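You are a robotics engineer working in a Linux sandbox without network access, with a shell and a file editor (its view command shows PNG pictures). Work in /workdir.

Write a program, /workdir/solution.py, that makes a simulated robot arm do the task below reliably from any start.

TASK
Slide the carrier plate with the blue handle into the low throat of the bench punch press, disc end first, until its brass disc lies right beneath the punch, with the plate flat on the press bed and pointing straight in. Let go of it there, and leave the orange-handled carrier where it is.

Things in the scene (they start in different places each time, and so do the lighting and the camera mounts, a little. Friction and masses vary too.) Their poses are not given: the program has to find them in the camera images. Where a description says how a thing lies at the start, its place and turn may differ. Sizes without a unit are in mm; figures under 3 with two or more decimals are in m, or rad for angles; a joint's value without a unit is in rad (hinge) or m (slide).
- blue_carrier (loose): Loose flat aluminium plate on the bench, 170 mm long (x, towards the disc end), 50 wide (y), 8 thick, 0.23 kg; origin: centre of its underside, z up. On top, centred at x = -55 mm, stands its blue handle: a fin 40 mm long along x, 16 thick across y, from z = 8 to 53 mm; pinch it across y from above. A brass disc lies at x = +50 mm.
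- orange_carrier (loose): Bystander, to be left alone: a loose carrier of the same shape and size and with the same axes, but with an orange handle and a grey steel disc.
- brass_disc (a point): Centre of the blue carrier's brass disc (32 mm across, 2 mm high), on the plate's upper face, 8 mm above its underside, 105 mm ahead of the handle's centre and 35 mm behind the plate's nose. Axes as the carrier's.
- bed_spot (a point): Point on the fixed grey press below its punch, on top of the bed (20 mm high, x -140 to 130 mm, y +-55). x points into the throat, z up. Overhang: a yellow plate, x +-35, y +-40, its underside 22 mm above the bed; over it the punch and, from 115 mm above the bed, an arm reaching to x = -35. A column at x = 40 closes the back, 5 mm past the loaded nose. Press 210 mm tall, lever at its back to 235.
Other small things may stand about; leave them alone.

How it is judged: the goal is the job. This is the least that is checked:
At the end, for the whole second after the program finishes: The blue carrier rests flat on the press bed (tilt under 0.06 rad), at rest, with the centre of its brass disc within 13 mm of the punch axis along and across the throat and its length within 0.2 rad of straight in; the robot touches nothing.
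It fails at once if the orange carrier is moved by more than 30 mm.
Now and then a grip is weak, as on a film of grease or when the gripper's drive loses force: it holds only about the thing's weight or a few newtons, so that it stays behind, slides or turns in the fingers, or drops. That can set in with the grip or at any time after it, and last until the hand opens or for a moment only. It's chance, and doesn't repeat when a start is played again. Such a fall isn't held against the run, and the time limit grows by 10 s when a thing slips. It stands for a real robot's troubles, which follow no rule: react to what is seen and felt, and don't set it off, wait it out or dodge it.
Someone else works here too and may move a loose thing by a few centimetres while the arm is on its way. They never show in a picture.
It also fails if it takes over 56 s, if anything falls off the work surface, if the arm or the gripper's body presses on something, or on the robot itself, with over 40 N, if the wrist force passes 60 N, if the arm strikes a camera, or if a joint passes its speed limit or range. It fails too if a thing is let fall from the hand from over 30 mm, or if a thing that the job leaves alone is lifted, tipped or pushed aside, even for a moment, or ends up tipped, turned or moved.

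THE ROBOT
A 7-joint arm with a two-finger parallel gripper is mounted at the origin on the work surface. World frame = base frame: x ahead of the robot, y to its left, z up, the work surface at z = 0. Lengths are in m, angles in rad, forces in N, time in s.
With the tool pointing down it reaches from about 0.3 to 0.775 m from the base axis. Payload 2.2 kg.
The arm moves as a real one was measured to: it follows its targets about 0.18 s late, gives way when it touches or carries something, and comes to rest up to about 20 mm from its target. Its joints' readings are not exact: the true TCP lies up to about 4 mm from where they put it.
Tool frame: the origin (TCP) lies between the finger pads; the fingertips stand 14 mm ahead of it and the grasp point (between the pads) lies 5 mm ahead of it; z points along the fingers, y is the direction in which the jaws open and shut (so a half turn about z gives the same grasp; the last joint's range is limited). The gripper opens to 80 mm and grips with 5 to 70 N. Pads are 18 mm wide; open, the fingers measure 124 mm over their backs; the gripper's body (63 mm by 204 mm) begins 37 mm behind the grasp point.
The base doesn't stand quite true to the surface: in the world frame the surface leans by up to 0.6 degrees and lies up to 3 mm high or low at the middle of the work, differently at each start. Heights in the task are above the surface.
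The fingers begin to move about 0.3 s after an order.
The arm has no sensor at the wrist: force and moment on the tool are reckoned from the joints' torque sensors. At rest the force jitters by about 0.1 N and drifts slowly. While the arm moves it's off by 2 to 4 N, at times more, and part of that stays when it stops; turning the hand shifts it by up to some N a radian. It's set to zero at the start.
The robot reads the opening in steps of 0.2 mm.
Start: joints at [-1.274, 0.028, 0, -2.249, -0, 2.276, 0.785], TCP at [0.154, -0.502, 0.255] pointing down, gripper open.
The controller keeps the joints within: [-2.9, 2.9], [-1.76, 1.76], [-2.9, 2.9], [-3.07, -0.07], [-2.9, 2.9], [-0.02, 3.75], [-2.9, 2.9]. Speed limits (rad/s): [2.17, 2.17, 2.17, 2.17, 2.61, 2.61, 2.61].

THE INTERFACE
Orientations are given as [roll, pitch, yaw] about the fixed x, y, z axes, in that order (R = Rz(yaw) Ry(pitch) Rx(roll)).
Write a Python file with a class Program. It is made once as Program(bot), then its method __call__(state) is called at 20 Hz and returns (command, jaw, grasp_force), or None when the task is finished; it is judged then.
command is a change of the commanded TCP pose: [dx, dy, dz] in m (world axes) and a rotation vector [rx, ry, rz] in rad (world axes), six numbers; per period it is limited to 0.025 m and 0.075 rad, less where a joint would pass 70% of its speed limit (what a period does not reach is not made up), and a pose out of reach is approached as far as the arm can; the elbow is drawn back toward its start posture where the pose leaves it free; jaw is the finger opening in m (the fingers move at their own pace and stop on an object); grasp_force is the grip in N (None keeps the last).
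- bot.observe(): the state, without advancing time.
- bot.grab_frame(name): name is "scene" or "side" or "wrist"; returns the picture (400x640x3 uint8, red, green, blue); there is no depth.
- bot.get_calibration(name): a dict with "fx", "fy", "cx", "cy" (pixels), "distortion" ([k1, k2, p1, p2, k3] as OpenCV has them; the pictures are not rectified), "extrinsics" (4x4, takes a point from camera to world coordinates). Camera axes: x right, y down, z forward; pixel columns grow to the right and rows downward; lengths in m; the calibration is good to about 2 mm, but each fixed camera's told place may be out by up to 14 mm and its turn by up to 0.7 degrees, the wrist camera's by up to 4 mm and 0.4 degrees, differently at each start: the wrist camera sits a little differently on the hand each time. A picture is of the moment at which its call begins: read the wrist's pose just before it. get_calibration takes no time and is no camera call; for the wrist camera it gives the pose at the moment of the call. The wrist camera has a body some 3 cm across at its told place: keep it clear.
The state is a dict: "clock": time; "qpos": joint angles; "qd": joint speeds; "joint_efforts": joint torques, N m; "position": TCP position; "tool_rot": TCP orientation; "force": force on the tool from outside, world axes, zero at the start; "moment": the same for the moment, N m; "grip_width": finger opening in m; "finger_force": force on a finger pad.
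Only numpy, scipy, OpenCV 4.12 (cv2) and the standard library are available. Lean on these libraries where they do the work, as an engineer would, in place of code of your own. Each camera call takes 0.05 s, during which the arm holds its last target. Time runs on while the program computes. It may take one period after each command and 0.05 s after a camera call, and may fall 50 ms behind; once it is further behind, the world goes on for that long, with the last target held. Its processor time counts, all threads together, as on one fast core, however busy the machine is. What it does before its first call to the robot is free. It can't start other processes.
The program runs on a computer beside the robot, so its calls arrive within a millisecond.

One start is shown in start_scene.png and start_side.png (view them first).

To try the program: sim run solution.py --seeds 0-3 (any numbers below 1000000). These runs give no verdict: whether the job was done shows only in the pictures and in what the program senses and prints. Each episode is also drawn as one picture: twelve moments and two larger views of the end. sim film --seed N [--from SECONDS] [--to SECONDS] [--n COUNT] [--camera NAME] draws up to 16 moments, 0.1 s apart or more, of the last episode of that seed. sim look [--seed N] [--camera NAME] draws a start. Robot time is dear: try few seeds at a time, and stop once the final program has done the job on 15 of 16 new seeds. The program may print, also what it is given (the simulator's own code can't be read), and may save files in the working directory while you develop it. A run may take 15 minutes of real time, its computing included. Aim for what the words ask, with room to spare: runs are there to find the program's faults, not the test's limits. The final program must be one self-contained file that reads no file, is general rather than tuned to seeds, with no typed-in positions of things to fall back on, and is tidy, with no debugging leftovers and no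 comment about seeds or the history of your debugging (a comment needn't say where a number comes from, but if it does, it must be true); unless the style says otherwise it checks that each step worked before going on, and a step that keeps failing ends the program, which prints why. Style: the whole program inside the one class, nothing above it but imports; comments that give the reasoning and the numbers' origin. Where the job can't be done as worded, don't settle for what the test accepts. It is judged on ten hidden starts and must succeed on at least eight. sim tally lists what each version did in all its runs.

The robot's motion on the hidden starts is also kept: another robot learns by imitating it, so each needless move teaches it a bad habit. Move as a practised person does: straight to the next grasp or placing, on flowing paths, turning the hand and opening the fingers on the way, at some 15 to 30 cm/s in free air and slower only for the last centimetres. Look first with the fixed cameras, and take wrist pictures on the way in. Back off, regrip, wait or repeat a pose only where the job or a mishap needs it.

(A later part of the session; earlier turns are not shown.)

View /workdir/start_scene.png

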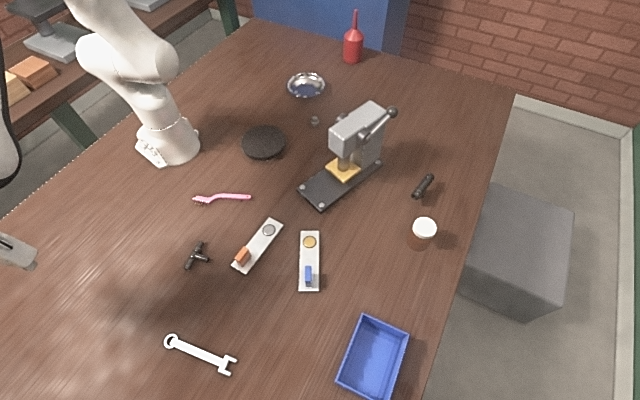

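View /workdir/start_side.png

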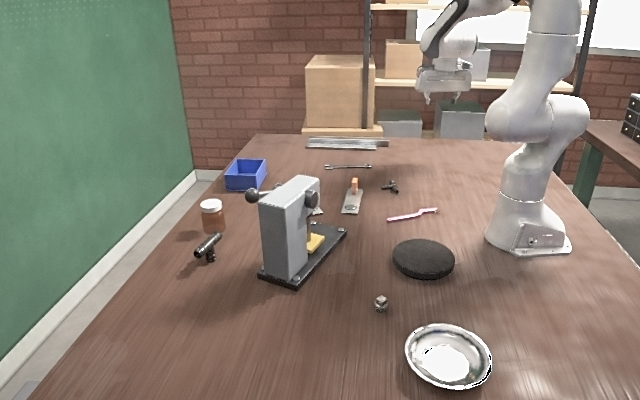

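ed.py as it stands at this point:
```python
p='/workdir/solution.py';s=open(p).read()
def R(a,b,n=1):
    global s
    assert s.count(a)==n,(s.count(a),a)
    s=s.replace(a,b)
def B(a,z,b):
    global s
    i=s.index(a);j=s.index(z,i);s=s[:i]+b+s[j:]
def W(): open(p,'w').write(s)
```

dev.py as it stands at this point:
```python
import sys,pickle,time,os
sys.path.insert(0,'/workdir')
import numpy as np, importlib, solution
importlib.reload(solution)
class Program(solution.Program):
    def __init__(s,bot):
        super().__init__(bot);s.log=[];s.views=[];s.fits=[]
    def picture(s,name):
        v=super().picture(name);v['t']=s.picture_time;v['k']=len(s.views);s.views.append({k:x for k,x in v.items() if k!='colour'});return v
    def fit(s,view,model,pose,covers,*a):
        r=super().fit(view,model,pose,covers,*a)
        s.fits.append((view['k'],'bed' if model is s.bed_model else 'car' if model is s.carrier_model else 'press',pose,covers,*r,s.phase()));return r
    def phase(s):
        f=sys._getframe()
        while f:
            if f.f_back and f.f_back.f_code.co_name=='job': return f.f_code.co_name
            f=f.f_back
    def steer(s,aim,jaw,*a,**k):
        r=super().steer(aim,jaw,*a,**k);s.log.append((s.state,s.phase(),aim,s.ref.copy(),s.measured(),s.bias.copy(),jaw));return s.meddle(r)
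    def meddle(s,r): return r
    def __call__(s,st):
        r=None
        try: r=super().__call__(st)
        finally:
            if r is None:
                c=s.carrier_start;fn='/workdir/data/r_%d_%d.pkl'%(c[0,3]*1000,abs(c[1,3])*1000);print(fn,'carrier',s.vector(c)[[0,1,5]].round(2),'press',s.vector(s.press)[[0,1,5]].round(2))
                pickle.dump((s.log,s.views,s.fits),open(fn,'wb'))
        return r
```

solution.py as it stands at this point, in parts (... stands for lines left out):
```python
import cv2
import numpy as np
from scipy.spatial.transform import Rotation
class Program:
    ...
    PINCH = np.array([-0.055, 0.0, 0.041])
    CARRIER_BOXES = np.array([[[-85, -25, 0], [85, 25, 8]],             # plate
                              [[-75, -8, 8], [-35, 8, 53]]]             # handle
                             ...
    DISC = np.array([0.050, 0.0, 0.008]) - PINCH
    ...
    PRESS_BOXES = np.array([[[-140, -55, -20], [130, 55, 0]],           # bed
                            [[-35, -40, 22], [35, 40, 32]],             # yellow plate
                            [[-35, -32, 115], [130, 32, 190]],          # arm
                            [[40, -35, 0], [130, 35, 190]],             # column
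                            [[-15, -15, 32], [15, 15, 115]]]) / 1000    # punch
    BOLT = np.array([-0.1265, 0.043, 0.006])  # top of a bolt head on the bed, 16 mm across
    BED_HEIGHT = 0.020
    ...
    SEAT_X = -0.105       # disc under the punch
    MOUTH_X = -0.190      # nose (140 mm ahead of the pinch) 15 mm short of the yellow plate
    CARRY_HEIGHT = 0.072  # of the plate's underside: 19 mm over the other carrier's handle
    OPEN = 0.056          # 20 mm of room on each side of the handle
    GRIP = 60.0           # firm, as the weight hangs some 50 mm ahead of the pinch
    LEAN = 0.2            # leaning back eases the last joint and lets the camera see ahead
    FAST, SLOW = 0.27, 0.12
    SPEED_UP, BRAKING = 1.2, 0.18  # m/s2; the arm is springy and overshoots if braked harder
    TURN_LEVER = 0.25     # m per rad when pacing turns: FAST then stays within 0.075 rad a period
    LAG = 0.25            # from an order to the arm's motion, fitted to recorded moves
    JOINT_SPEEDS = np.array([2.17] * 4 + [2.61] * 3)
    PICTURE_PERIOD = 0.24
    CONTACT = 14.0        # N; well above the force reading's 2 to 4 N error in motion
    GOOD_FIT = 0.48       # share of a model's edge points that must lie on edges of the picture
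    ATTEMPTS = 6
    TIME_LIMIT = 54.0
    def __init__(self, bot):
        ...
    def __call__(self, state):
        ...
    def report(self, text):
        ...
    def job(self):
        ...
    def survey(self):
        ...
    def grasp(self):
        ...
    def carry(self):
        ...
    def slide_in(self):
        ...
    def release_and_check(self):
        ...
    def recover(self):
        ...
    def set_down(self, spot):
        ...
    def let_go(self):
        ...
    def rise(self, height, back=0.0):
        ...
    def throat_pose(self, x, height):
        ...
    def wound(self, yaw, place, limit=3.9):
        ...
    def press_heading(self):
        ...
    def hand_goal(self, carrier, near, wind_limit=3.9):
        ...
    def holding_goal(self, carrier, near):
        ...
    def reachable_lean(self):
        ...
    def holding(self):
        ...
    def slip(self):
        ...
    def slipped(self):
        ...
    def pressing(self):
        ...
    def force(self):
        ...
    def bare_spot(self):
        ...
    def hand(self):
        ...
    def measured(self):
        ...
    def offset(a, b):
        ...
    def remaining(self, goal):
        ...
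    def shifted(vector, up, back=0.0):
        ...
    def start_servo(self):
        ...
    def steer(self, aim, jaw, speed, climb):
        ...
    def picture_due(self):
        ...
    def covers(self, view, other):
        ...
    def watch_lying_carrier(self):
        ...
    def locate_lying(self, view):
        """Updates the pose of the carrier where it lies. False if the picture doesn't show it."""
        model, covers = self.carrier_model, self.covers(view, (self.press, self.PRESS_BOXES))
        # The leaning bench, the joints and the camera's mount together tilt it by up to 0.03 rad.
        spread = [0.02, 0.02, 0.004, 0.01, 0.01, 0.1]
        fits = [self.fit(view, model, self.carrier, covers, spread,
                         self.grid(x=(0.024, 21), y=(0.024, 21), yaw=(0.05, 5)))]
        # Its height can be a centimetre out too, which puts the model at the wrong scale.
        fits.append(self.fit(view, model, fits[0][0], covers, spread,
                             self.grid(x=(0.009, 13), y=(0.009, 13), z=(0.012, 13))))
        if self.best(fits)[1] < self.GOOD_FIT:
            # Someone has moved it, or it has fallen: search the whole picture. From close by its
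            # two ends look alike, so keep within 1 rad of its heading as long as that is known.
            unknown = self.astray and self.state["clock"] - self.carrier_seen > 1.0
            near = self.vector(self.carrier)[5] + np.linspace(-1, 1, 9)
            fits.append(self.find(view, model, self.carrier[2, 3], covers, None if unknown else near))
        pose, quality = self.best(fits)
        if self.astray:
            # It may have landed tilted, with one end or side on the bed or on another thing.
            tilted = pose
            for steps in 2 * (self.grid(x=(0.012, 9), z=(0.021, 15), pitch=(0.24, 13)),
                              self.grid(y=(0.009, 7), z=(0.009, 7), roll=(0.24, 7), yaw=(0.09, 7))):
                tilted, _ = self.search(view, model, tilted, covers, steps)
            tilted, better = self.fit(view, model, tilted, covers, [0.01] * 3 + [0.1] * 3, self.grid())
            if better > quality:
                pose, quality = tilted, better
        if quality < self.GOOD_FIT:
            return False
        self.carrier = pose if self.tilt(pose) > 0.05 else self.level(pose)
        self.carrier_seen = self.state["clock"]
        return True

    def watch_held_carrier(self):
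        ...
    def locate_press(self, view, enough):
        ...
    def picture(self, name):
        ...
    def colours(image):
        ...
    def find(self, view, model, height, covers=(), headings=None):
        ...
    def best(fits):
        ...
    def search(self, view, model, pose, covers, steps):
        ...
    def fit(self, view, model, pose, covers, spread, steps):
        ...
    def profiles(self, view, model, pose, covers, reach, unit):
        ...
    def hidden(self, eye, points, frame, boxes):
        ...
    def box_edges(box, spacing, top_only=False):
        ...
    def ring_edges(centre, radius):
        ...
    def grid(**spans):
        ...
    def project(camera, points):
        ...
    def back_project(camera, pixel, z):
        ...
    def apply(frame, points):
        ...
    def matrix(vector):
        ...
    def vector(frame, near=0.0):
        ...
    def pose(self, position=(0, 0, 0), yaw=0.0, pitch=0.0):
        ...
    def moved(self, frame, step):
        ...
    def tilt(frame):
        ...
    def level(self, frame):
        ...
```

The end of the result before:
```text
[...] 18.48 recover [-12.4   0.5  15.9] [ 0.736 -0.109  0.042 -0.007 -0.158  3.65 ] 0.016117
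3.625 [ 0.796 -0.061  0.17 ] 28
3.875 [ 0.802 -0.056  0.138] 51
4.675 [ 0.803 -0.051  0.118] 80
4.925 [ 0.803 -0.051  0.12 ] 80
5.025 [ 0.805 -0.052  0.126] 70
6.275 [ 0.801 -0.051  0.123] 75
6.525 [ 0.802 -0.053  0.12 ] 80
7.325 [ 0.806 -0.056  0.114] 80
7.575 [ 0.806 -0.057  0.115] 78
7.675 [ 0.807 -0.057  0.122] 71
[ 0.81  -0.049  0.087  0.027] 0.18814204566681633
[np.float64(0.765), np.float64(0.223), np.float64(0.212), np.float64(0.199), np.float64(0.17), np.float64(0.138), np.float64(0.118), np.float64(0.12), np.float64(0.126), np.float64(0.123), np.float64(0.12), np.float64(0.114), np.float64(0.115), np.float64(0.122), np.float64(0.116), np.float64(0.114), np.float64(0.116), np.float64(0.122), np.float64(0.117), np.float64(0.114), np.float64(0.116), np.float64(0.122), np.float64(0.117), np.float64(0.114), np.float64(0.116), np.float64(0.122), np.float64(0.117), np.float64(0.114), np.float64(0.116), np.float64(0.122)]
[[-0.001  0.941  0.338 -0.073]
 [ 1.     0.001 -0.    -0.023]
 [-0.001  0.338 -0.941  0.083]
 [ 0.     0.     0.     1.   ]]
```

```bash
cd /workdir && cat > e4.py <<'E'
from ed import *
R("""        if quality > self.GOOD_FIT:
            self.carrier = pose
        self.in_hand =""","""        # The handle is surely there, so a poor fit means only that something hides part of the
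        # carrier. Later fits are then judged against this one.
        if quality > 0.25:
            self.carrier = pose
        self.held_fit = min(0.4, 0.6 * quality)
        self.in_hand =""")
R("or kept_fit > 0.4 else","or kept_fit >= self.held_fit else")
R("""        \"\"\"LEAN, or less where leaning outward would stretch the arm too far.\"\"\"
        flat = self.level(self.carrier)
        for lean in np.linspace(self.LEAN, 0, 5):
""","""        \"\"\"LEAN, or less where leaning outward would stretch the arm too far.\"\"\"
        flat = self.level(self.carrier)
        # LEAN lowers the camera, 90 mm behind the pinch, to 108 mm above the bench. Near the
        # edge of the reach tall things may stand under it (a jar measured 87 mm): lean by half.
        far_out = np.hypot(*self.apply(flat, np.array([-0.09, 0, 0]))[:2]) > 0.73
        for lean in np.linspace(self.LEAN / 2 if far_out else self.LEAN, 0, 5):
""")
W()
E
python3 e4.py; awk 'length>110' solution.py; sim run dev.py --seeds 31
```

```text
seed 31: ran (11.38 s, 0.18 s of it while the program computed)
  peaks (forces smoothed over 0.04 s; joint_speed as a share of its limit): {'wrist_N': 4.81, 'joint_speed': 0.44}; upsets: ['blue_carrier was moved 18 mm at 2.3 s']
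  printed:
     10.1 s  disc -0.0 mm along and -1.5 mm across from the punch, turned +0.001 rad
    /workdir/data/r_734_121.pkl carrier [ 0.73 -0.12 -2.59] press [0.64 0.12 1.32]
seed 31 drawn, picture: /workdir/pics/film_75_31.png
1 run
```

View /workdir/pics/film_75_31.png

```bash
cd /workdir && python3 show.py 734_121 f 4.5 11 | grep -v "q0.[0-2]" | cut -c1-130; python3 - <<'E'
import pickle,solution
s=solution.Program(None);log,views,fits=pickle.load(open('data/r_734_121.pkl','rb'))
for x in fits:
    if x[1]=='press': print(s.vector(x[4]).round(3),x[5])
E
```

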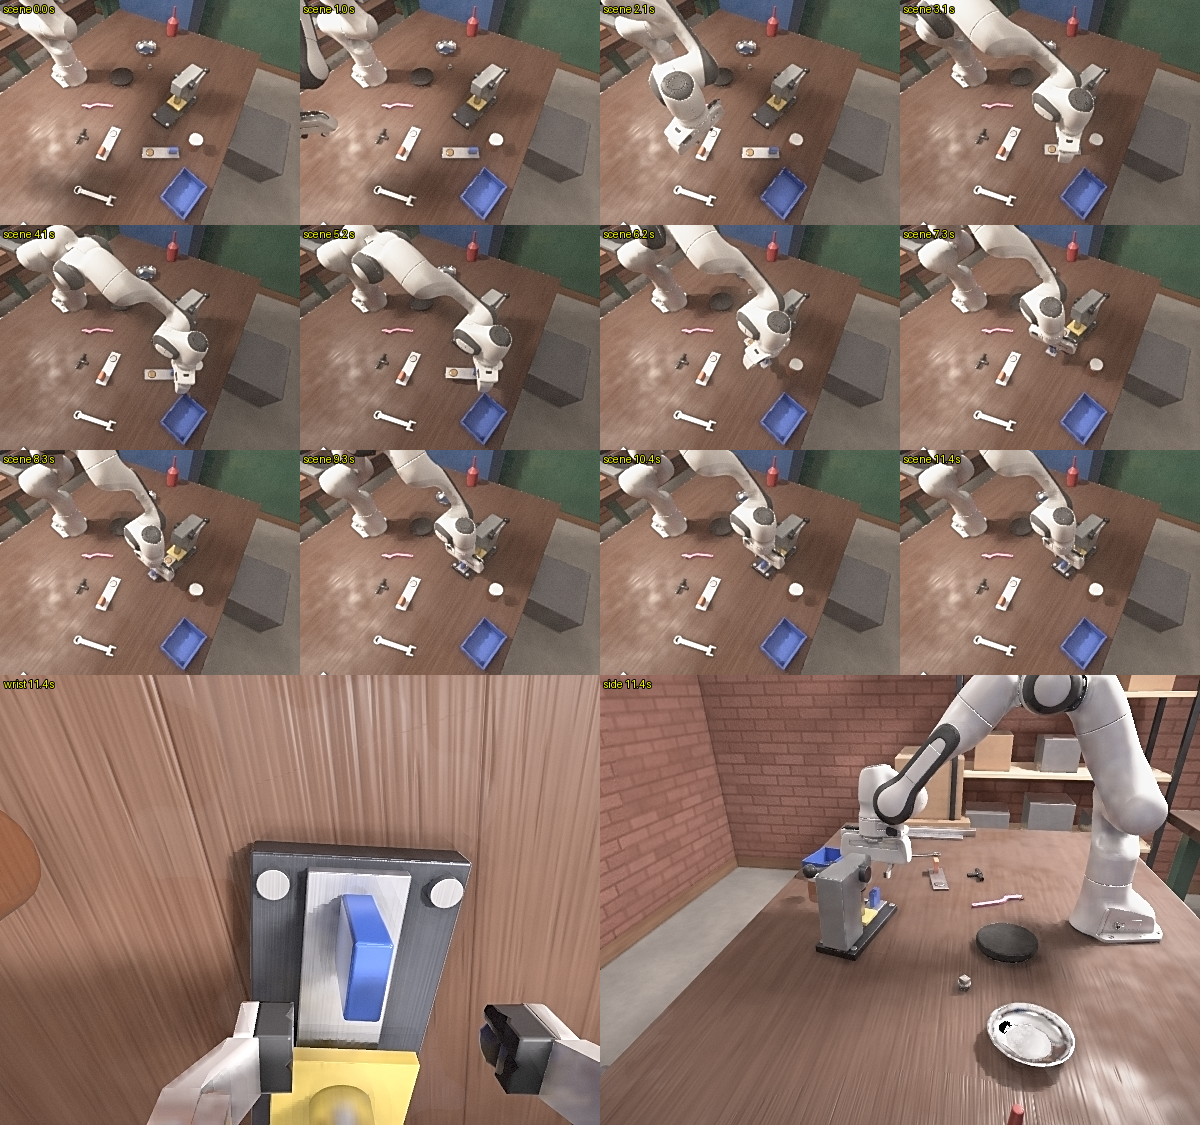

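```text
6 4.63 grasp car [ 741.6 -116.    41.9    0.     0.  -267.4] q0.39 [ 4.1  4.1 -0.6 -0.3 10.3 -3.7]
7 4.88 carry car [ 742.5 -116.4   43.8    0.2    0.3 -267.9] q0.46 [ 4.1  4.  -0.6 -0.4 10.3 -4.2]
7 4.88 carry car [ 743.1 -116.1   43.7    0.3   -2.5 -268.4] q0.46 [ 3.4  4.  -0.6 -0.4  7.5 -4.6]
7 4.88 carry bed [641.6 117.5  20.9   0.1   0.2 139.7] q0.51 
7 4.88 carry bed [652.5 119.1  21.7  -0.2   0.4 132.8] q0.63 
8 5.13 carry car [ 748.5 -117.9   68.3    0.9    2.2 -267.9] q0.42 [ 4.   4.  -0.6 -0.4 10.3 -4. ]
8 5.13 carry car [ 749.9 -117.2   67.8    1.2    8.5 -265.7] q0.61 [ 2.4  4.  -1.   0.  16.7 -1.8]
8 5.13 carry bed [646.8 119.5  20.6   0.    0.2 135.1] q0.52 
8 5.13 carry bed [652.4 118.8  22.   -0.1   0.6 132.6] q0.58 
8 5.13 carry bed [625.8 123.6  20.7  -0.    0.5 135.3] q0.38 
9 5.38 carry car [ 740.4 -117.8  105.7   -0.1    2.  -276.6] q0.44 [ 4.   4.1 -0.6 -0.3 10.3 -3.5]
9 5.38 carry car [ 742.3 -117.   105.5    0.     6.1 -274.9] q0.59 [ 2.   4.1 -0.7 -0.1 14.4 -1.8]
9 5.38 carry bed [650.9 117.7  20.8  -0.1   1.  132.2] q0.40 
9 5.38 carry bed [663.2 114.5  19.2  -0.3   1.  131.7] q0.49 
9 5.38 carry bed [635.2 121.5  20.4   0.    0.5 130.4] q0.44 
10 5.63 carry car [ 715.4 -115.2  115.7   -0.7   -0.6 -301.5] q0.53 [ 4.   4.1 -0.6 -0.4 10.3 -3.8]
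10 5.63 carry car [ 717.5 -114.7  115.9   -0.6    3.9 -299.4] q0.60 [ 2.   3.9 -0.2 -0.1 14.9 -1.7]
10 5.63 carry bed [648.  116.   17.2  -1.7   1.7 132.2] q0.62 
10 5.63 carry bed [661.3 112.3  19.8  -0.6   1.8 132.2] q0.45 
10 5.63 carry bed [635.  118.9  20.8   0.1   1.3 131.5] q0.35 
11 5.88 carry car [ 694.6 -111.9  112.6    0.1   -0.6  298.4] q0.54 [ 4.   4.  -0.6 -0.4 10.3 -4.1]
11 5.88 carry car [ 696.7 -112.   113.     0.2    3.7  300.3] q0.69 [ 1.9  3.8 -0.  -0.1 14.7 -2.2]
11 5.88 carry bed [644.2 115.8  18.7  -0.1  -0.2 132.6] q0.49 
11 5.88 carry bed [659.1 110.9  21.7   0.2   0.  124.3] q0.40 
11 5.88 carry bed [644.6 115.4  19.9   0.3  -0.  132.9] q0.56 
12 6.13 carry car [ 676.5 -107.   117.4    0.4    0.   271. ] q0.54 [ 4.   4.  -0.6 -0.4 10.3 -4.1]
12 6.13 carry car [ 678.8 -107.7  118.2    0.4    3.6  272.9] q0.62 [ 1.6  3.8  0.4 -0.1 14.  -2.3]
12 6.13 carry bed [643.3 114.1  21.    0.5   0.2 133.3] q0.67 
13 6.38 carry car [ 657.6 -100.1  118.6    0.4    0.1  243.4] q0.47 [ 3.9  4.  -0.6 -0.4 10.3 -4.3]
13 6.38 carry car [ 659.6 -101.6  119.     0.4    3.5  245. ] q0.54 [ 1.5  4.   0.1 -0.2 13.8 -2.8]
13 6.38 carry bed [641.1 114.2  21.    0.5  -0.2 133.1] q0.82 
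14 6.63 carry car [639.4 -93.9 114.7   0.6   0.3 216.5] q0.50 [ 3.9  4.1 -0.6 -0.4 10.3 -4.1]
14 6.63 carry car [640.3 -95.  115.1   0.7   4.5 218.5] q0.53 [ 2.5  4.  -0.  -0.1 14.6 -2.2]
14 6.63 carry bed [639.2 115.5  20.2   0.5  -0.3 133. ] q0.77 
15 6.88 carry car [623.1 -86.5 116.2   0.5   0.5 191. ] q0.50 [ 3.9  4.1 -0.5 -0.3 10.3 -4.1]
15 6.88 carry car [623.6 -87.4 115.9   0.9  10.  193.8] q0.51 [ 2.8  4.1 -0.7  0.3 19.8 -1.3]
15 6.88 carry bed [637.2 116.3  19.9   0.3  -0.4 133.7] q0.75 
16 7.13 carry car [608.7 -78.4 117.1   0.4   0.5 169.5] q0.52 [ 3.9  4.2 -0.5 -0.3 10.3 -4. ]
16 7.13 carry car [608.9 -79.4 116.8   0.7  10.6 172.3] q0.53 [ 3.   4.1 -0.7  0.3 20.5 -1.2]
16 7.13 carry bed [638.5 117.2  20.    0.5  -0.3 132.2] q0.76 
17 7.38 carry car [598.1 -72.1 114.8   0.3   0.5 153.1] q0.53 [ 3.9  4.2 -0.5 -0.3 10.3 -3.9]
17 7.38 carry car [598.2 -76.1 115.7   0.2  -0.1 152.2] q0.64 [-0.   4.1  0.7 -0.5  9.7 -4.9]
17 7.38 carry bed [638.6 117.9  20.1   0.3  -0.4 131.8] q0.78 
18 7.63 carry car [590.5 -72.6 105.8  -0.1  -0.2 140. ] q0.61 [-0.   4.   0.7 -0.5  9.7 -5.1]
18 7.63 carry car [590.5 -72.6 106.   -0.1   0.2 140.1] q0.61 [-0.   3.9  0.8 -0.5 10.1 -5. ]
18 7.63 carry bed [638.2 119.2  19.7   0.2  -0.4 132.1] q0.76 
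19 7.88 carry car [585.4 -67.5  85.8  -0.1  -0.2 133.7] q0.61 [-0.1  3.9  0.7 -0.5  9.7 -5.1]
19 7.88 carry car [585.5 -67.7  86.4  -0.1   0.2 134. ] q0.61 [-0.2  3.8  1.3 -0.6 10.1 -4.9]
19 7.88 carry bed [638.1 120.   20.    0.1  -0.2 132.1] q0.66 
20 8.13 slide car [584.7 -57.5  64.    0.3   0.1 131.9] q0.61 [-0.1  3.9  0.8 -0.5  9.7 -5.2]
20 8.13 slide car [584.8 -57.7  64.6   0.2   0.5 132.3] q0.62 [-0.3  3.7  1.4 -0.6 10.2 -4.8]
20 8.13 slide bed [638.9 121.8  19.3   0.2  -0.4 132.2] q0.84 
21 8.38 slide car [595.7 -31.   64.7  -0.3  -1.4 131.4] q0.61 [-0.1  3.9  0.8 -0.6  9.7 -5.1]
21 8.38 slide car [595.8 -31.4  65.4  -0.4  -1.3 131.6] q0.64 [-0.4  3.7  1.6 -0.6  9.9 -4.9]
21 8.38 slide bed [637.4 121.1  20.2   0.   -0.4 132.3] q0.84 
22 8.63 slide car [605.7   0.1  65.9  -0.9  -1.6 131.9] q0.62 [-0.1  3.8  0.9 -0.5  9.7 -4.9]
22 8.63 slide car [605.8  -0.1  66.3  -0.9  -1.2 132.1] q0.62 [-0.2  3.8  1.3 -0.5 10.1 -4.7]
22 8.63 slide bed [636.1 120.9  20.2  -0.2  -0.1 132.6] q0.85 
23 8.88 slide car [609.3  14.9  62.   -0.6  -0.9 132.2] q0.61 [-0.1  3.8  0.9 -0.5  9.7 -4.9]
23 8.88 slide car [609.4  14.9  62.2  -0.7   0.1 132.4] q0.58 [-0.   3.7  1.  -0.5 10.7 -4.7]
23 8.88 slide bed [635.6 120.9  19.5  -0.1   0.6 132.7] q0.83 
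24 10.03 relea car [611.7  17.6  60.6  -0.2   0.4 132.6] q0.64 [ 12.2  11.6 -48.   -0.4  11.2  -4.3]
24 10.03 relea car [611.7  17.7  60.6  -0.3   0.6 132.6] q0.63 [ 12.2  11.6 -48.   -0.5  11.4  -4.3]
24 10.03 relea bed [635.8 119.9  19.4  -0.4   0.2 132.4] q0.80 
[ 0.628  0.121  0.02   0.    -0.     1.377] 0.7802815
[ 0.628  0.121  0.02   0.    -0.     1.377] 0.7802776
[ 0.627  0.112  0.02  -0.     0.    -1.777] 0.49418646
[ 0.629  0.121  0.021  0.    -0.     1.377] 0.78029865
```

```bash
cd /workdir && sed -i 's/together tilt it by up to 0.03 rad/together tilt it by some 0.03 rad/' solution.py && diff v100.py solution.py | grep '^>' ; python3 -m pyflakes solution.py 2>/dev/null; sim run solution.py --seeds 200-207
```

```text
>         self.astray = False           # it may lie anywhere near, turned and tilted
>         self.carrier_start, self.astray = self.carrier, carrier_fit < self.GOOD_FIT
>         near = self.ref[5] if self.bench_z is not None else self.press_heading()
>                 self.astray = self.astray or now - max(began, self.carrier_seen) > 5
>                 rise, back = max(rise, 0.16 if self.astray else 0.10), 0.04 * self.astray
>         # The handle is surely there, so a poor fit means only that something hides part of the
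>         # carrier. Later fits are then judged against this one.
>         if quality > 0.25:
>         self.held_fit = min(0.4, 0.6 * quality)
>         self.astray, self.misses = False, 0
>         yaw = self.press_heading()
>             self.carrier_seen, self.astray = -np.inf, True
>             self.carrier_seen, self.astray = -np.inf, True
>     def press_heading(self):
>         return self.wound(self.vector(self.press)[5], self.press)
> 
>         # LEAN lowers the camera, 90 mm behind the pinch, to 108 mm above the bench. Near the
>         # edge of the reach tall things may stand under it (a jar measured 87 mm): lean by half.
>         far_out = np.hypot(*self.apply(flat, np.array([-0.09, 0, 0]))[:2]) > 0.73
>         for lean in np.linspace(self.LEAN / 2 if far_out else self.LEAN, 0, 5):
>         # The leaning bench, the joints and the camera's mount together tilt it by some 0.03 rad.
>         spread = [0.02, 0.02, 0.004, 0.01, 0.01, 0.1]
>         fits = [self.fit(view, model, self.carrier, covers, spread,
>         # Its height can be a centimetre out too, which puts the model at the wrong scale.
>         fits.append(self.fit(view, model, fits[0][0], covers, spread,
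>                              self.grid(x=(0.009, 13), y=(0.009, 13), z=(0.012, 13))))
>         if self.best(fits)[1] < self.GOOD_FIT:
>             # Someone has moved it, or it has fallen: search the whole picture. From close by its
>             # two ends look alike, so keep within 1 rad of its heading as long as that is known.
>             unknown = self.astray and self.state["clock"] - self.carrier_seen > 1.0
>             near = self.vector(self.carrier)[5] + np.linspace(-1, 1, 9)
>             fits.append(self.find(view, model, self.carrier[2, 3], covers, None if unknown else near))
>         if self.astray:
>         self.misses = 0 if moved_fit > self.GOOD_FIT or kept_fit >= self.held_fit else self.misses + 1
>         # One corner says little about height, so that is held near the bench's as measured.
>         start = self.pose([*self.press[:2, 3], self.bench_z + self.BED_HEIGHT], self.vector(self.press)[5])
>         covers, fits = self.covers(view, (self.carrier, self.CARRIER_BOXES)), []
>         # The fixed camera can be out by 35 mm and 0.1 rad. Over that range the carrier hides
>         # quite different edges, so if the first fit is poor, start afresh from either side.
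>         for across in (0.0, -0.025, 0.025):
>             fits.append(self.fit(view, self.bed_model, start @ self.pose([0, across, 0]), covers,
>                                  [0.02, 0.02, 0.003, 0.01, 0.01, 0.04],
>                                  self.grid(x=(0.032, 31), y=(0.015, 15), yaw=(0.1, 5))))
>             if fits[0][1] > 0.65:
>                 break
>         pose, quality = self.best(fits)
>     def find(self, view, model, height, covers=(), headings=None):
>                    for yaw in (np.arange(24) * np.pi / 12 if headings is None else headings)]
>         if not guesses:
>             return None, 0.0
>         spread = [0.02, 0.02, 0.002, 0.001, 0.001, 0.2]
>         pose, quality = self.best(self.fit(view, model, pose, covers, spread, steps)
>                                   for pose, _ in sorted(guesses, key=lambda guess: -guess[1])[:3])
>         # A fit from a rough guess can lie askew between two parallel edges; a second one frees it.
>         pose, second = self.fit(view, model, pose, covers, spread, steps)
>         return pose, max(quality, second)
>         return max(fits, key=lambda fit: fit[1])
seed 200: ran (11.36 s, 0.31 s of it while the program computed)
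  peaks (forces smoothed over 0.04 s; joint_speed as a share of its limit): {'wrist_N': 3.74, 'joint_speed': 0.42}
  printed:
     10.1 s  disc -0.2 mm along and -2.5 mm across from the punch, turned +0.006 rad
seed 201: ran (9.7 s, 0.25 s of it while the program computed)
  peaks (forces smoothed over 0.04 s; joint_speed as a share of its limit): {'wrist_N': 5.62, 'joint_speed': 0.42}
  printed:
      8.4 s  disc -0.1 mm along and -1.1 mm across from the punch, turned -0.004 rad
seed 202: stopped at 4.55 s: the arm or the gripper's body pressed on something with over 40 N (arm wrist1 on press_c2) (4.55 s, 0.17 s of it while the program computed)
  peaks (forces smoothed over 0.04 s; joint_speed as a share of its limit): {'wrist_N': 5.67, 'joint_speed': 0.23}
seed 203: ran (13.92 s, 0.28 s of it while the program computed)
  peaks (forces smoothed over 0.04 s; joint_speed as a share of its limit): {'wrist_N': 4.95, 'joint_speed': 0.36}; upsets: ['blue_carrier was moved 23 mm at 2.3 s']
  printed:
      4.9 s  setting the carrier down to take a new grip
     12.6 s  disc +0.8 mm along and -1.6 mm across from the punch, turned -0.006 rad
seed 204: ran (10.03 s, 0.18 s of it while the program computed)
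  peaks (forces smoothed over 0.04 s; joint_speed as a share of its limit): {'wrist_N': 4.12, 'joint_speed': 0.6}
  printed:
      8.7 s  disc +0.7 mm along and -3.1 mm across from the punch, turned -0.005 rad
seed 205: ran (12.51 s, 0.16 s of it while the program computed)
  peaks (forces smoothed over 0.04 s; joint_speed as a share of its limit): {'wrist_N': 3.72, 'joint_speed': 0.48}; upsets: ['blue_carrier was moved 21 mm at 1.7 s']
  printed:
     11.2 s  disc +0.9 mm along and -2.6 mm across from the punch, turned -0.007 rad
seed 206: ran (11.08 s, 0.18 s of it while the program computed)
  peaks (forces smoothed over 0.04 s; joint_speed as a share of its limit): {'wrist_N': 5.41, 'joint_speed': 0.45}; upsets: ['blue_carrier was moved 22 mm at 2.6 s']
  printed:
      9.8 s  disc -0.7 mm along and -1.8 mm across from the punch, turned -0.003 rad
seed 207: ran (13.59 s, 0.19 s of it while the program computed)
  peaks (forces smoothed over 0.04 s; joint_speed as a share of its limit): {'wrist_N': 4.78, 'joint_speed': 0.46}; upsets: ['blue_carrier was moved 16 mm at 2.6 s']
  printed:
     12.3 s  disc -0.8 mm along and -0.8 mm across from the punch, turned -0.006 rad
seed 200 drawn, picture: /workdir/pics/film_83_200.png
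seed 201 drawn, picture: /workdir/pics/film_83_201.png
seed 202 drawn, picture: /workdir/pics/film_83_202.png
seed 203 drawn, picture: /workdir/pics/film_83_203.png
seed 204 drawn, picture: /workdir/pics/film_83_204.png
seed 205 drawn, picture: /workdir/pics/film_83_205.png
seed 206 drawn, picture: /workdir/pics/film_83_206.png
seed 207 drawn, picture: /workdir/pics/film_83_207.png
8 run
```

View /workdir/pics/film_83_202.png

```bash
cd /workdir && cat clear.py
```

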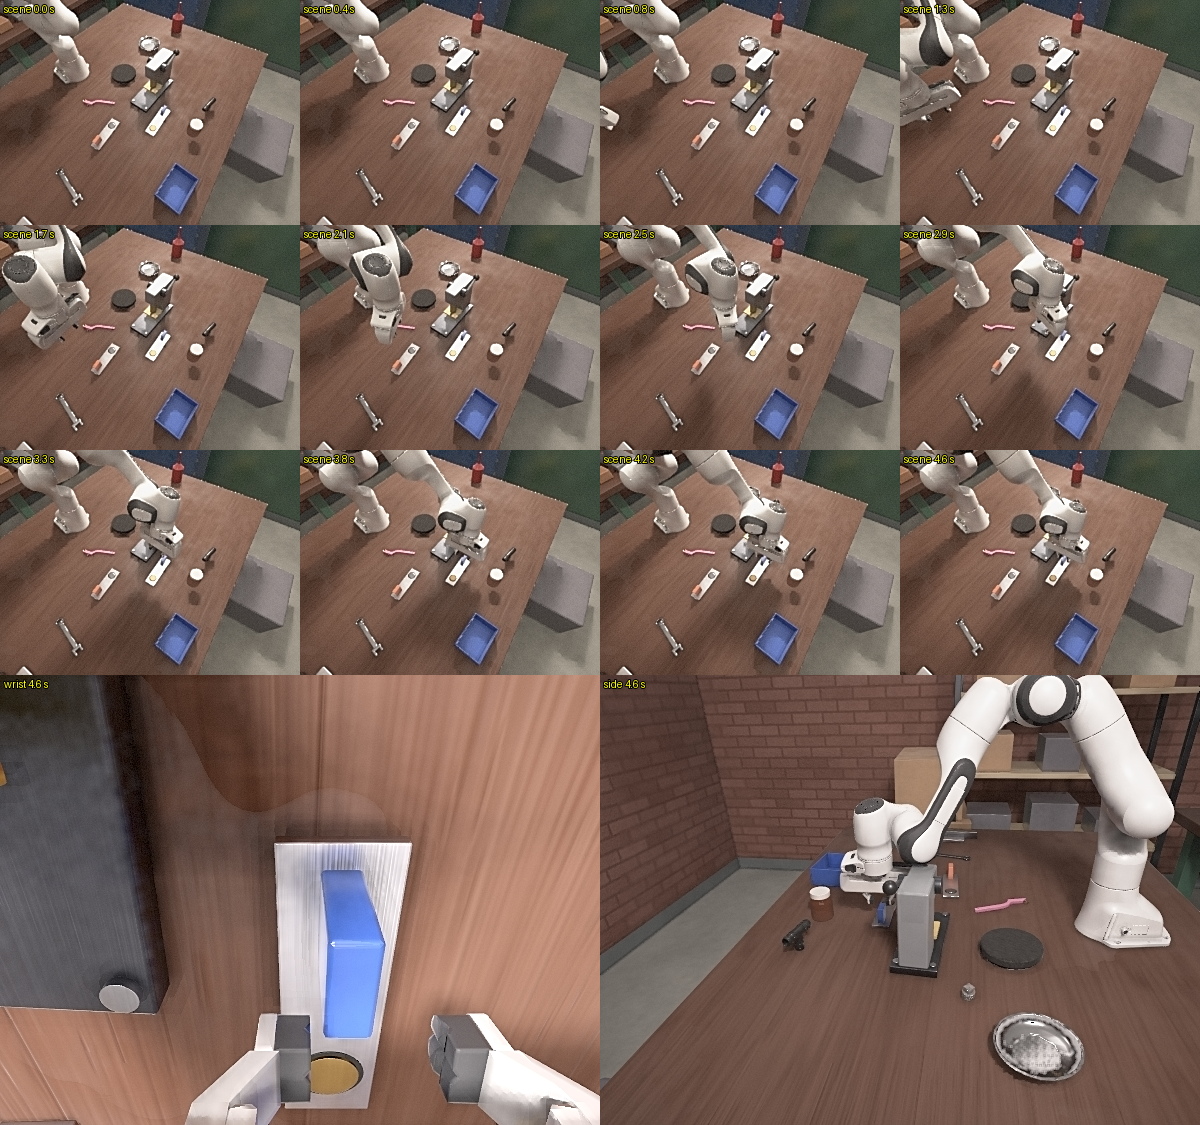

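```text
import pickle,glob,sys,numpy as np,solution,cv2
s=solution.Program(None)
def dist(P,T,B):
    p=s.apply(np.linalg.inv(T),P)[:,None];return np.linalg.norm(np.maximum(0,np.maximum(B[:,0]-p,p-B[:,1])),axis=2).min()
body=s.box_edges(np.array([[-.0315,-.102,.037],[.0315,.102,.105]]),.008)[:,:3]
a=np.linspace(0,6.28,24);wr=np.vstack([np.c_[.047*np.cos(a),.047*np.sin(a),a*0+z] for z in (.11,.15,.2)])
cam=np.array([[-.073,-.023,.083]]);plate=s.box_edges(s.CARRIER_BOXES[0],.005)[:,:3]
fing=s.box_edges(np.array([[-.01,-.05,-.009],[.01,.05,.037]]),.008)[:,:3]
om=dict(s.carrier_model,mark_hsv=((4,70,170),(20,255,255)));O=[]
for f in sorted(glob.glob('data/r_*.pkl')):
    log,views,fits=pickle.load(open(f,'rb'));v=dict(views[0],colour=s.colours(views[0]['image']))
    Bl=s.find(v,s.carrier_model,.041)[0];im=v["image"].copy();cv2.fillConvexPoly(im,cv2.convexHull(s.project(v,s.apply(Bl,s.carrier_model["edges"][:,:3])).astype("i4")),(90,70,60));Or,q=s.find(dict(v,image=im,colour=s.colours(im)),om,.041);print("%.2f"%q,end=" ");P=[x for x in fits if x[1]=='bed' and x[5]>.4][-1][4];R=[]
    Or=Or.copy();Or[2,3]=P[2,3]+.021
    for st,ph,aim,ref,m,b,j in log:
        H=s.matrix(m);C=H@s.pose(pitch=-m[4]);air=ph=='carry'
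        R.append([dist(s.apply(H,np.vstack([body,wr])),P,s.PRESS_BOXES),dist(s.apply(H,cam),P,s.PRESS_BOXES)-.02,dist(s.apply(H,np.vstack([body,fing])),Or,s.CARRIER_BOXES),dist(s.apply(H,cam),Or,s.CARRIER_BOXES)-.02,dist(s.apply(C,plate),Or,s.CARRIER_BOXES) if air else 1,dist(s.apply(C,plate),P,s.PRESS_BOXES[1:3]) if ph in('carry','slide_in') else 1])
    print(f[7:-4].ljust(8),'hand-press cam-press hand-or cam-or plate-or plate-yellow',(np.min(R,0)*1000).round(),'lean %.2f'%-log[-1][3][4],'t %.1f'%log[-1][0]['clock'])
    bg=s.colours(cv2.medianBlur(v['image'],61));tk=cv2.morphologyEx((np.linalg.norm(v['colour']-bg,axis=2)>.3).astype('u1'),cv2.MORPH_OPEN,np.ones((2,2)))
    o=v['image'][...,::-1].copy();o[tk>0]=o[tk>0]//2+np.uint8([0,127,0]);O.append(o[100:400,130:530])
cv2.imwrite('m.png',np.vstack([np.hstack(O[i:i+4]) for i in range(0,12,4)]))
```

```bash
cd /workdir && cat > d202.py <<'E'
import sys;sys.path.insert(0,'/workdir')
import dev,pickle
class Program(dev.Program):
    def __call__(s,st):
        if st['clock']>4.2 and s.log: pickle.dump((s.log,s.press,s.carrier),open('/workdir/data/c202.p','wb'))
        if st['clock']>4.2 and not hasattr(s,'d'): s.d=pickle.dump((s.views,s.fits),open('/workdir/data/v202.p','wb'))
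        return super().__call__(st)
E
sim run d202.py --seeds 202
cat > fk.py <<'E'
import numpy as np
DH=[(0,.333,0),(0,0,-np.pi/2),(0,.316,np.pi/2),(.0825,0,np.pi/2),(-.0825,.384,-np.pi/2),(0,0,np.pi/2),(.088,0,np.pi/2)]
def fk(q):
    T=np.eye(4);L=[]
    for (a,d,al),t in zip(DH,q):
        c,s,ca,sa=np.cos(t),np.sin(t),np.cos(al),np.sin(al)
        T=T@np.array([[c,-s,0,a],[s*ca,c*ca,-sa,-sa*d],[s*sa,c*sa,ca,ca*d],[0,0,0,1]]);L.append(T)
    return L
E
cat > t20.py <<'E'
import pickle,glob,numpy as np,solution
from fk import fk
np.set_printoptions(precision=3,suppress=True,linewidth=200)
s=solution.Program(None)
def dist(P,T,B):
    p=s.apply(np.linalg.inv(T),P)[:,None];return np.linalg.norm(np.maximum(0,np.maximum(B[:,0]-p,p-B[:,1])),axis=2).min()
def cap(q):
    L=fk(q);return s.apply(L[4],np.array([[0,y,0] for y in np.linspace(0,.08,9)]))
log,P,C=pickle.load(open('data/c202.p','rb'))
print(s.vector(P),s.vector(C),s.vector(np.linalg.inv(P)@C))
for st,ph,aim,ref,m,b,j in log[-14:]:
    L=fk(st['qpos']);print('%.2f'%st['clock'],m,st['force'],st['joint_efforts'][:6].round(1),s.apply(np.linalg.inv(P),cap(st['qpos'])[[0,-1]]).ravel(),round(dist(cap(st['qpos']),P,s.PRESS_BOXES),3))
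print(st['qpos'],np.linalg.inv(s.matrix(m))@L[4])
for f in sorted(glob.glob('data/r_*.pkl')):
    log,views,fits=pickle.load(open(f,'rb'));P=[x for x in fits if x[1]=='bed'][-1][4];D={}
    for st,ph,aim,ref,m,b,j in log: D[ph]=min(D.get(ph,1),round(float(dist(cap(st['qpos']),P,s.PRESS_BOXES)),3))
    C=[x for x in fits if x[1]=='car' and x[0]==0][-1][4]
    print(f[7:-4].ljust(8),D,'lean %.2f'%-log[-1][3][4],s.vector(P)[[0,1,5]],s.vector(np.linalg.inv(P)@C)[[0,1,5]],log[-1][0]['qpos'][[2,4,6]])
E
python3 t20.py
```

```text
seed 202: stopped at 4.56 s: the arm or the gripper's body pressed on something with over 40 N (arm wrist1 on press_c2) (4.56 s, 0.17 s of it while the program computed)
  peaks (forces smoothed over 0.04 s; joint_speed as a share of its limit): {'wrist_N': 5.86, 'joint_speed': 0.23}
seed 202 drawn, picture: /workdir/pics/film_84_202.png
1 run
[0.471 0.121 0.016 0.    0.    1.506] [ 0.594  0.034  0.037  0.     0.    -1.579] [-0.079 -0.128  0.021  0.     0.    -3.085]
3.77 [ 0.592  0.03   0.086 -0.004 -0.195  4.695] [-0.513 -3.386  0.55 ] [  1.9 -39.4   5.4  19.5  -0.5   2.7] [-0.086 -0.049  0.285 -0.018 -0.009  0.272] 0.082
3.83 [ 0.593  0.03   0.079 -0.005 -0.194  4.7  ] [-0.767 -3.386 -0.066] [  1.7 -41.4   5.8  20.2  -0.4   2.8] [-0.086 -0.05   0.278 -0.019 -0.01   0.264] 0.074
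3.88 [ 0.593  0.03   0.072 -0.007 -0.194  4.703] [-1.653 -3.276 -0.153] [  2.2 -41.3   5.7  20.   -0.5   2.9] [-0.086 -0.051  0.271 -0.019 -0.01   0.258] 0.068
3.92 [ 0.594  0.03   0.066 -0.008 -0.194  4.706] [-0.64  -3.87   0.744] [  2.9 -40.8   6.1  19.1  -0.5   2.7] [-0.087 -0.052  0.265 -0.019 -0.011  0.251] 0.061
4.03 [ 0.595  0.031  0.059 -0.006 -0.194  4.709] [-1.583 -2.934  0.879] [  2.7 -37.2   4.4  17.7  -0.4   2.8] [-0.086 -0.053  0.258 -0.019 -0.012  0.245] 0.055
4.08 [ 0.596  0.031  0.06  -0.003 -0.197  4.71 ] [-2.394 -2.849  0.736] [  2.1 -37.    4.2  17.6  -0.2   2.8] [-0.086 -0.053  0.259 -0.018 -0.012  0.245] 0.055
4.12 [ 0.597  0.031  0.06  -0.001 -0.201  4.711] [-2.382 -2.84   0.36 ] [  2.4 -35.9   4.1  17.2  -0.2   3. ] [-0.085 -0.054  0.259 -0.018 -0.012  0.245] 0.055
4.17 [ 0.598  0.031  0.061  0.001 -0.203  4.712] [-2.512 -2.953  0.305] [  2.8 -34.1   3.9  16.3  -0.1   2.9] [-0.085 -0.054  0.259 -0.018 -0.013  0.245] 0.055
4.22 [ 0.598  0.03   0.061  0.003 -0.206  4.712] [-2.831 -2.953  0.308] [  2.9 -33.    3.7  15.8   0.1   3. ] [-0.084 -0.054  0.26  -0.017 -0.013  0.245] 0.055
4.28 [ 0.599  0.03   0.062  0.005 -0.209  4.713] [-2.394 -2.537  0.404] [  2.8 -31.5   3.3  14.9   0.3   2.9] [-0.084 -0.054  0.26  -0.017 -0.012  0.245] 0.055
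4.33 [ 0.599  0.03   0.062  0.007 -0.212  4.714] [-2.34  -2.307  0.569] [  2.8 -30.2   3.   14.1   0.6   2.8] [-0.084 -0.054  0.26  -0.017 -0.012  0.245] 0.055
4.38 [ 0.6    0.03   0.062  0.008 -0.214  4.714] [-2.333 -2.468  1.178] [  3.  -28.6   2.9  13.2   0.7   2.8] [-0.083 -0.054  0.26  -0.017 -0.012  0.245] 0.055
4.42 [ 0.6    0.029  0.062  0.01  -0.215  4.713] [-2.36  -1.758  1.15 ] [  2.9 -27.4   2.6  12.6   0.7   2.7] [-0.083 -0.054  0.26  -0.017 -0.012  0.245] 0.055
4.47 [ 0.6    0.029  0.063  0.011 -0.215  4.71 ] [-2.474 -1.572  1.25 ] [  3.  -26.5   2.5  12.1   0.6   2.7] [-0.083 -0.054  0.26  -0.016 -0.013  0.245] 0.055
[-0.068  0.584  0.15  -1.985 -0.511  2.497 -0.305] [[ 0.369 -0.887 -0.278  0.041]
 [-0.709 -0.462  0.533 -0.078]
 [-0.601 -0.    -0.799  0.211]
 [ 0.     0.     0.     1.   ]]
325_349  {'grasp': 0.442, 'carry': 0.183, 'slide_in': 0.108, 'release_and_check': 0.107} lean 0.20 [0.488 0.226 1.371] [-0.596  0.045 -0.542] [0.331 0.307 2.473]
354_144  {'grasp': 0.279, 'carry': 0.202, 'slide_in': 0.12, 'release_and_check': 0.119} lean 0.20 [0.622 0.12  1.012] [0.086 0.48  0.515] [0.122 0.308 2.683]
398_222  {'grasp': 0.279, 'carry': 0.171, 'recover': 0.281, 'slide_in': 0.094, 'release_and_check': 0.097} lean 0.20 [0.537 0.148 1.421] [-0.388  0.081 -0.968] [0.319 0.204 2.337]
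409_45   {'grasp': 0.326, 'carry': 0.16, 'slide_in': 0.094, 'release_and_check': 0.092} lean 0.20 [0.622 0.251 1.55 ] [-0.3    0.206  1.616] [0.015 0.319 2.264]
423_149  {'grasp': 0.325, 'carry': 0.204, 'slide_in': 0.127, 'release_and_check': 0.126} lean 0.20 [0.546 0.281 1.258] [ 0.044  0.364 -0.11 ] [0.243 0.212 2.756]
428_178  {'grasp': 0.296, 'carry': 0.151, 'slide_in': 0.092, 'release_and_check': 0.091} lean 0.21 [0.458 0.239 1.464] [-0.418 -0.016  2.736] [0.189 0.456 2.25 ]
443_88   {'grasp': 0.32, 'carry': 0.201, 'slide_in': 0.139, 'release_and_check': 0.133} lean 0.20 [0.479 0.311 1.021] [-0.36  -0.178 -1.826] [-0.236  0.606  2.85 ]
473_360  {'grasp': 0.118, 'carry': 0.169, 'slide_in': 0.107, 'recover': 0.117, 'release_and_check': 0.107} lean 0.20 [0.572 0.152 1.187] [-0.512 -0.091 -0.162] [0.19  0.302 2.514]
489_187  {'grasp': 0.379, 'carry': 0.199, 'slide_in': 0.119, 'release_and_check': 0.117} lean 0.20 [0.443 0.323 1.094] [-0.433 -0.276  0.825] [0.125 0.478 2.819]
490_187  {'grasp': 0.386, 'carry': 0.204, 'recover': 0.402, 'slide_in': 0.137, 'release_and_check': 0.131} lean 0.20 [0.449 0.33  1.07 ] [-0.435 -0.284  0.858] [-0.301  0.674  2.874]
491_191  {'grasp': 0.313, 'carry': 0.198, 'slide_in': 0.135, 'release_and_check': 0.133} lean 0.20 [0.647 0.194 1.04 ] [-0.001  0.46   0.189] [0.158 0.201 2.842]
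500_265  {'grasp': 0.237, 'carry': 0.19, 'slide_in': 0.098, 'release_and_check': 0.097} lean 0.20 [0.481 0.104 1.002] [-0.301 -0.216  0.029] [0.294 0.57  2.396]
506_196  {'grasp': 0.335, 'carry': 0.203, 'slide_in': 0.131, 'release_and_check': 0.13} lean 0.20 [0.51  0.262 1.043] [0.019 0.319 0.501] [0.153 0.426 2.77 ]
542_161  {'grasp': 0.195, 'carry': 0.16, 'slide_in': 0.097, 'release_and_check': 0.097} lean 0.21 [0.606 0.107 1.252] [-0.274 -0.024 -2.81 ] [0.034 0.387 2.293]
557_246  {'grasp': 0.283, 'carry': 0.156, 'slide_in': 0.089, 'release_and_check': 0.088} lean 0.20 [0.483 0.153 1.565] [ 0.261  0.223 -0.694] [0.218 0.307 2.106]
566_169  {'grasp': 0.232, 'carry': 0.159, 'recover': 0.234, 'slide_in': 0.099, 'release_and_check': 0.092} lean 0.20 [0.474 0.269 1.694] [ 0.168  0.228 -0.576] [0.246 0.277 2.267]
571_83   {'grasp': 0.136, 'carry': 0.136, 'slide_in': 0.103, 'release_and_check': 0.102} lean 0.20 [0.642 0.111 1.236] [0.197 0.462 0.305] [0.076 0.292 2.391]
583_283  {'grasp': 0.143, 'carry': 0.186, 'slide_in': 0.138, 'recover': 0.144, 'release_and_check': 0.132} lean 0.20 [0.633 0.306 1.04 ] [-0.094  0.42   0.576] [-0.142  0.472  2.829]
587_81   {'grasp': 0.204, 'carry': 0.204, 'recover': 0.216, 'slide_in': 0.13, 'release_and_check': 0.126} lean 0.20 [0.629 0.222 1.051] [-0.278 -0.115  1.631] [0.068 0.31  2.783]
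591_35   {'grasp': 0.182, 'carry': 0.157, 'slide_in': 0.092, 'release_and_check': 0.091} lean 0.21 [0.551 0.251 1.622] [-0.29  -0.031 -3.03 ] [0.046 0.357 2.184]
613_46   {'grasp': 0.239, 'carry': 0.205, 'slide_in': 0.135, 'release_and_check': 0.132} lean 0.20 [0.686 0.242 1.086] [-0.278 -0.065  1.563] [0.015 0.292 2.799]
620_175  {'grasp': 0.282, 'carry': 0.188, 'recover': 0.28, 'slide_in': 0.122, 'release_and_check': 0.12} lean 0.20 [0.5   0.278 1.152] [0.049 0.317 1.878] [0.056 0.47  2.7  ]
621_96   {'grasp': 0.168, 'carry': 0.168, 'slide_in': 0.118, 'release_and_check': 0.116} lean 0.20 [0.61  0.162 1.112] [-0.224 -0.129  0.969] [0.122 0.311 2.59 ]
652_215  {'grasp': 0.195, 'carry': 0.184, 'recover': 0.21, 'slide_in': 0.119, 'release_and_check': 0.116} lean 0.20 [0.581 0.138 0.989] [-0.248 -0.254 -1.866] [0.108 0.392 2.628]
655_114  {'grasp': 0.175, 'carry': 0.177, 'slide_in': 0.105, 'release_and_check': 0.105} lean 0.19 [0.548 0.127 1.169] [0.148 0.397 0.395] [0.197 0.332 2.443]
719_280  {'grasp': 0.194, 'carry': 0.158, 'recover': 0.158, 'slide_in': 0.093, 'release_and_check': 0.092} lean 0.20 [0.582 0.111 1.421] [0.254 0.36  1.317] [0.154 0.264 2.227]
734_121  {'grasp': 0.107, 'carry': 0.106, 'slide_in': 0.092, 'release_and_check': 0.091} lean 0.10 [0.636 0.12  1.324] [-0.21  -0.155  2.372] [-0.033  0.204  2.383]
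```

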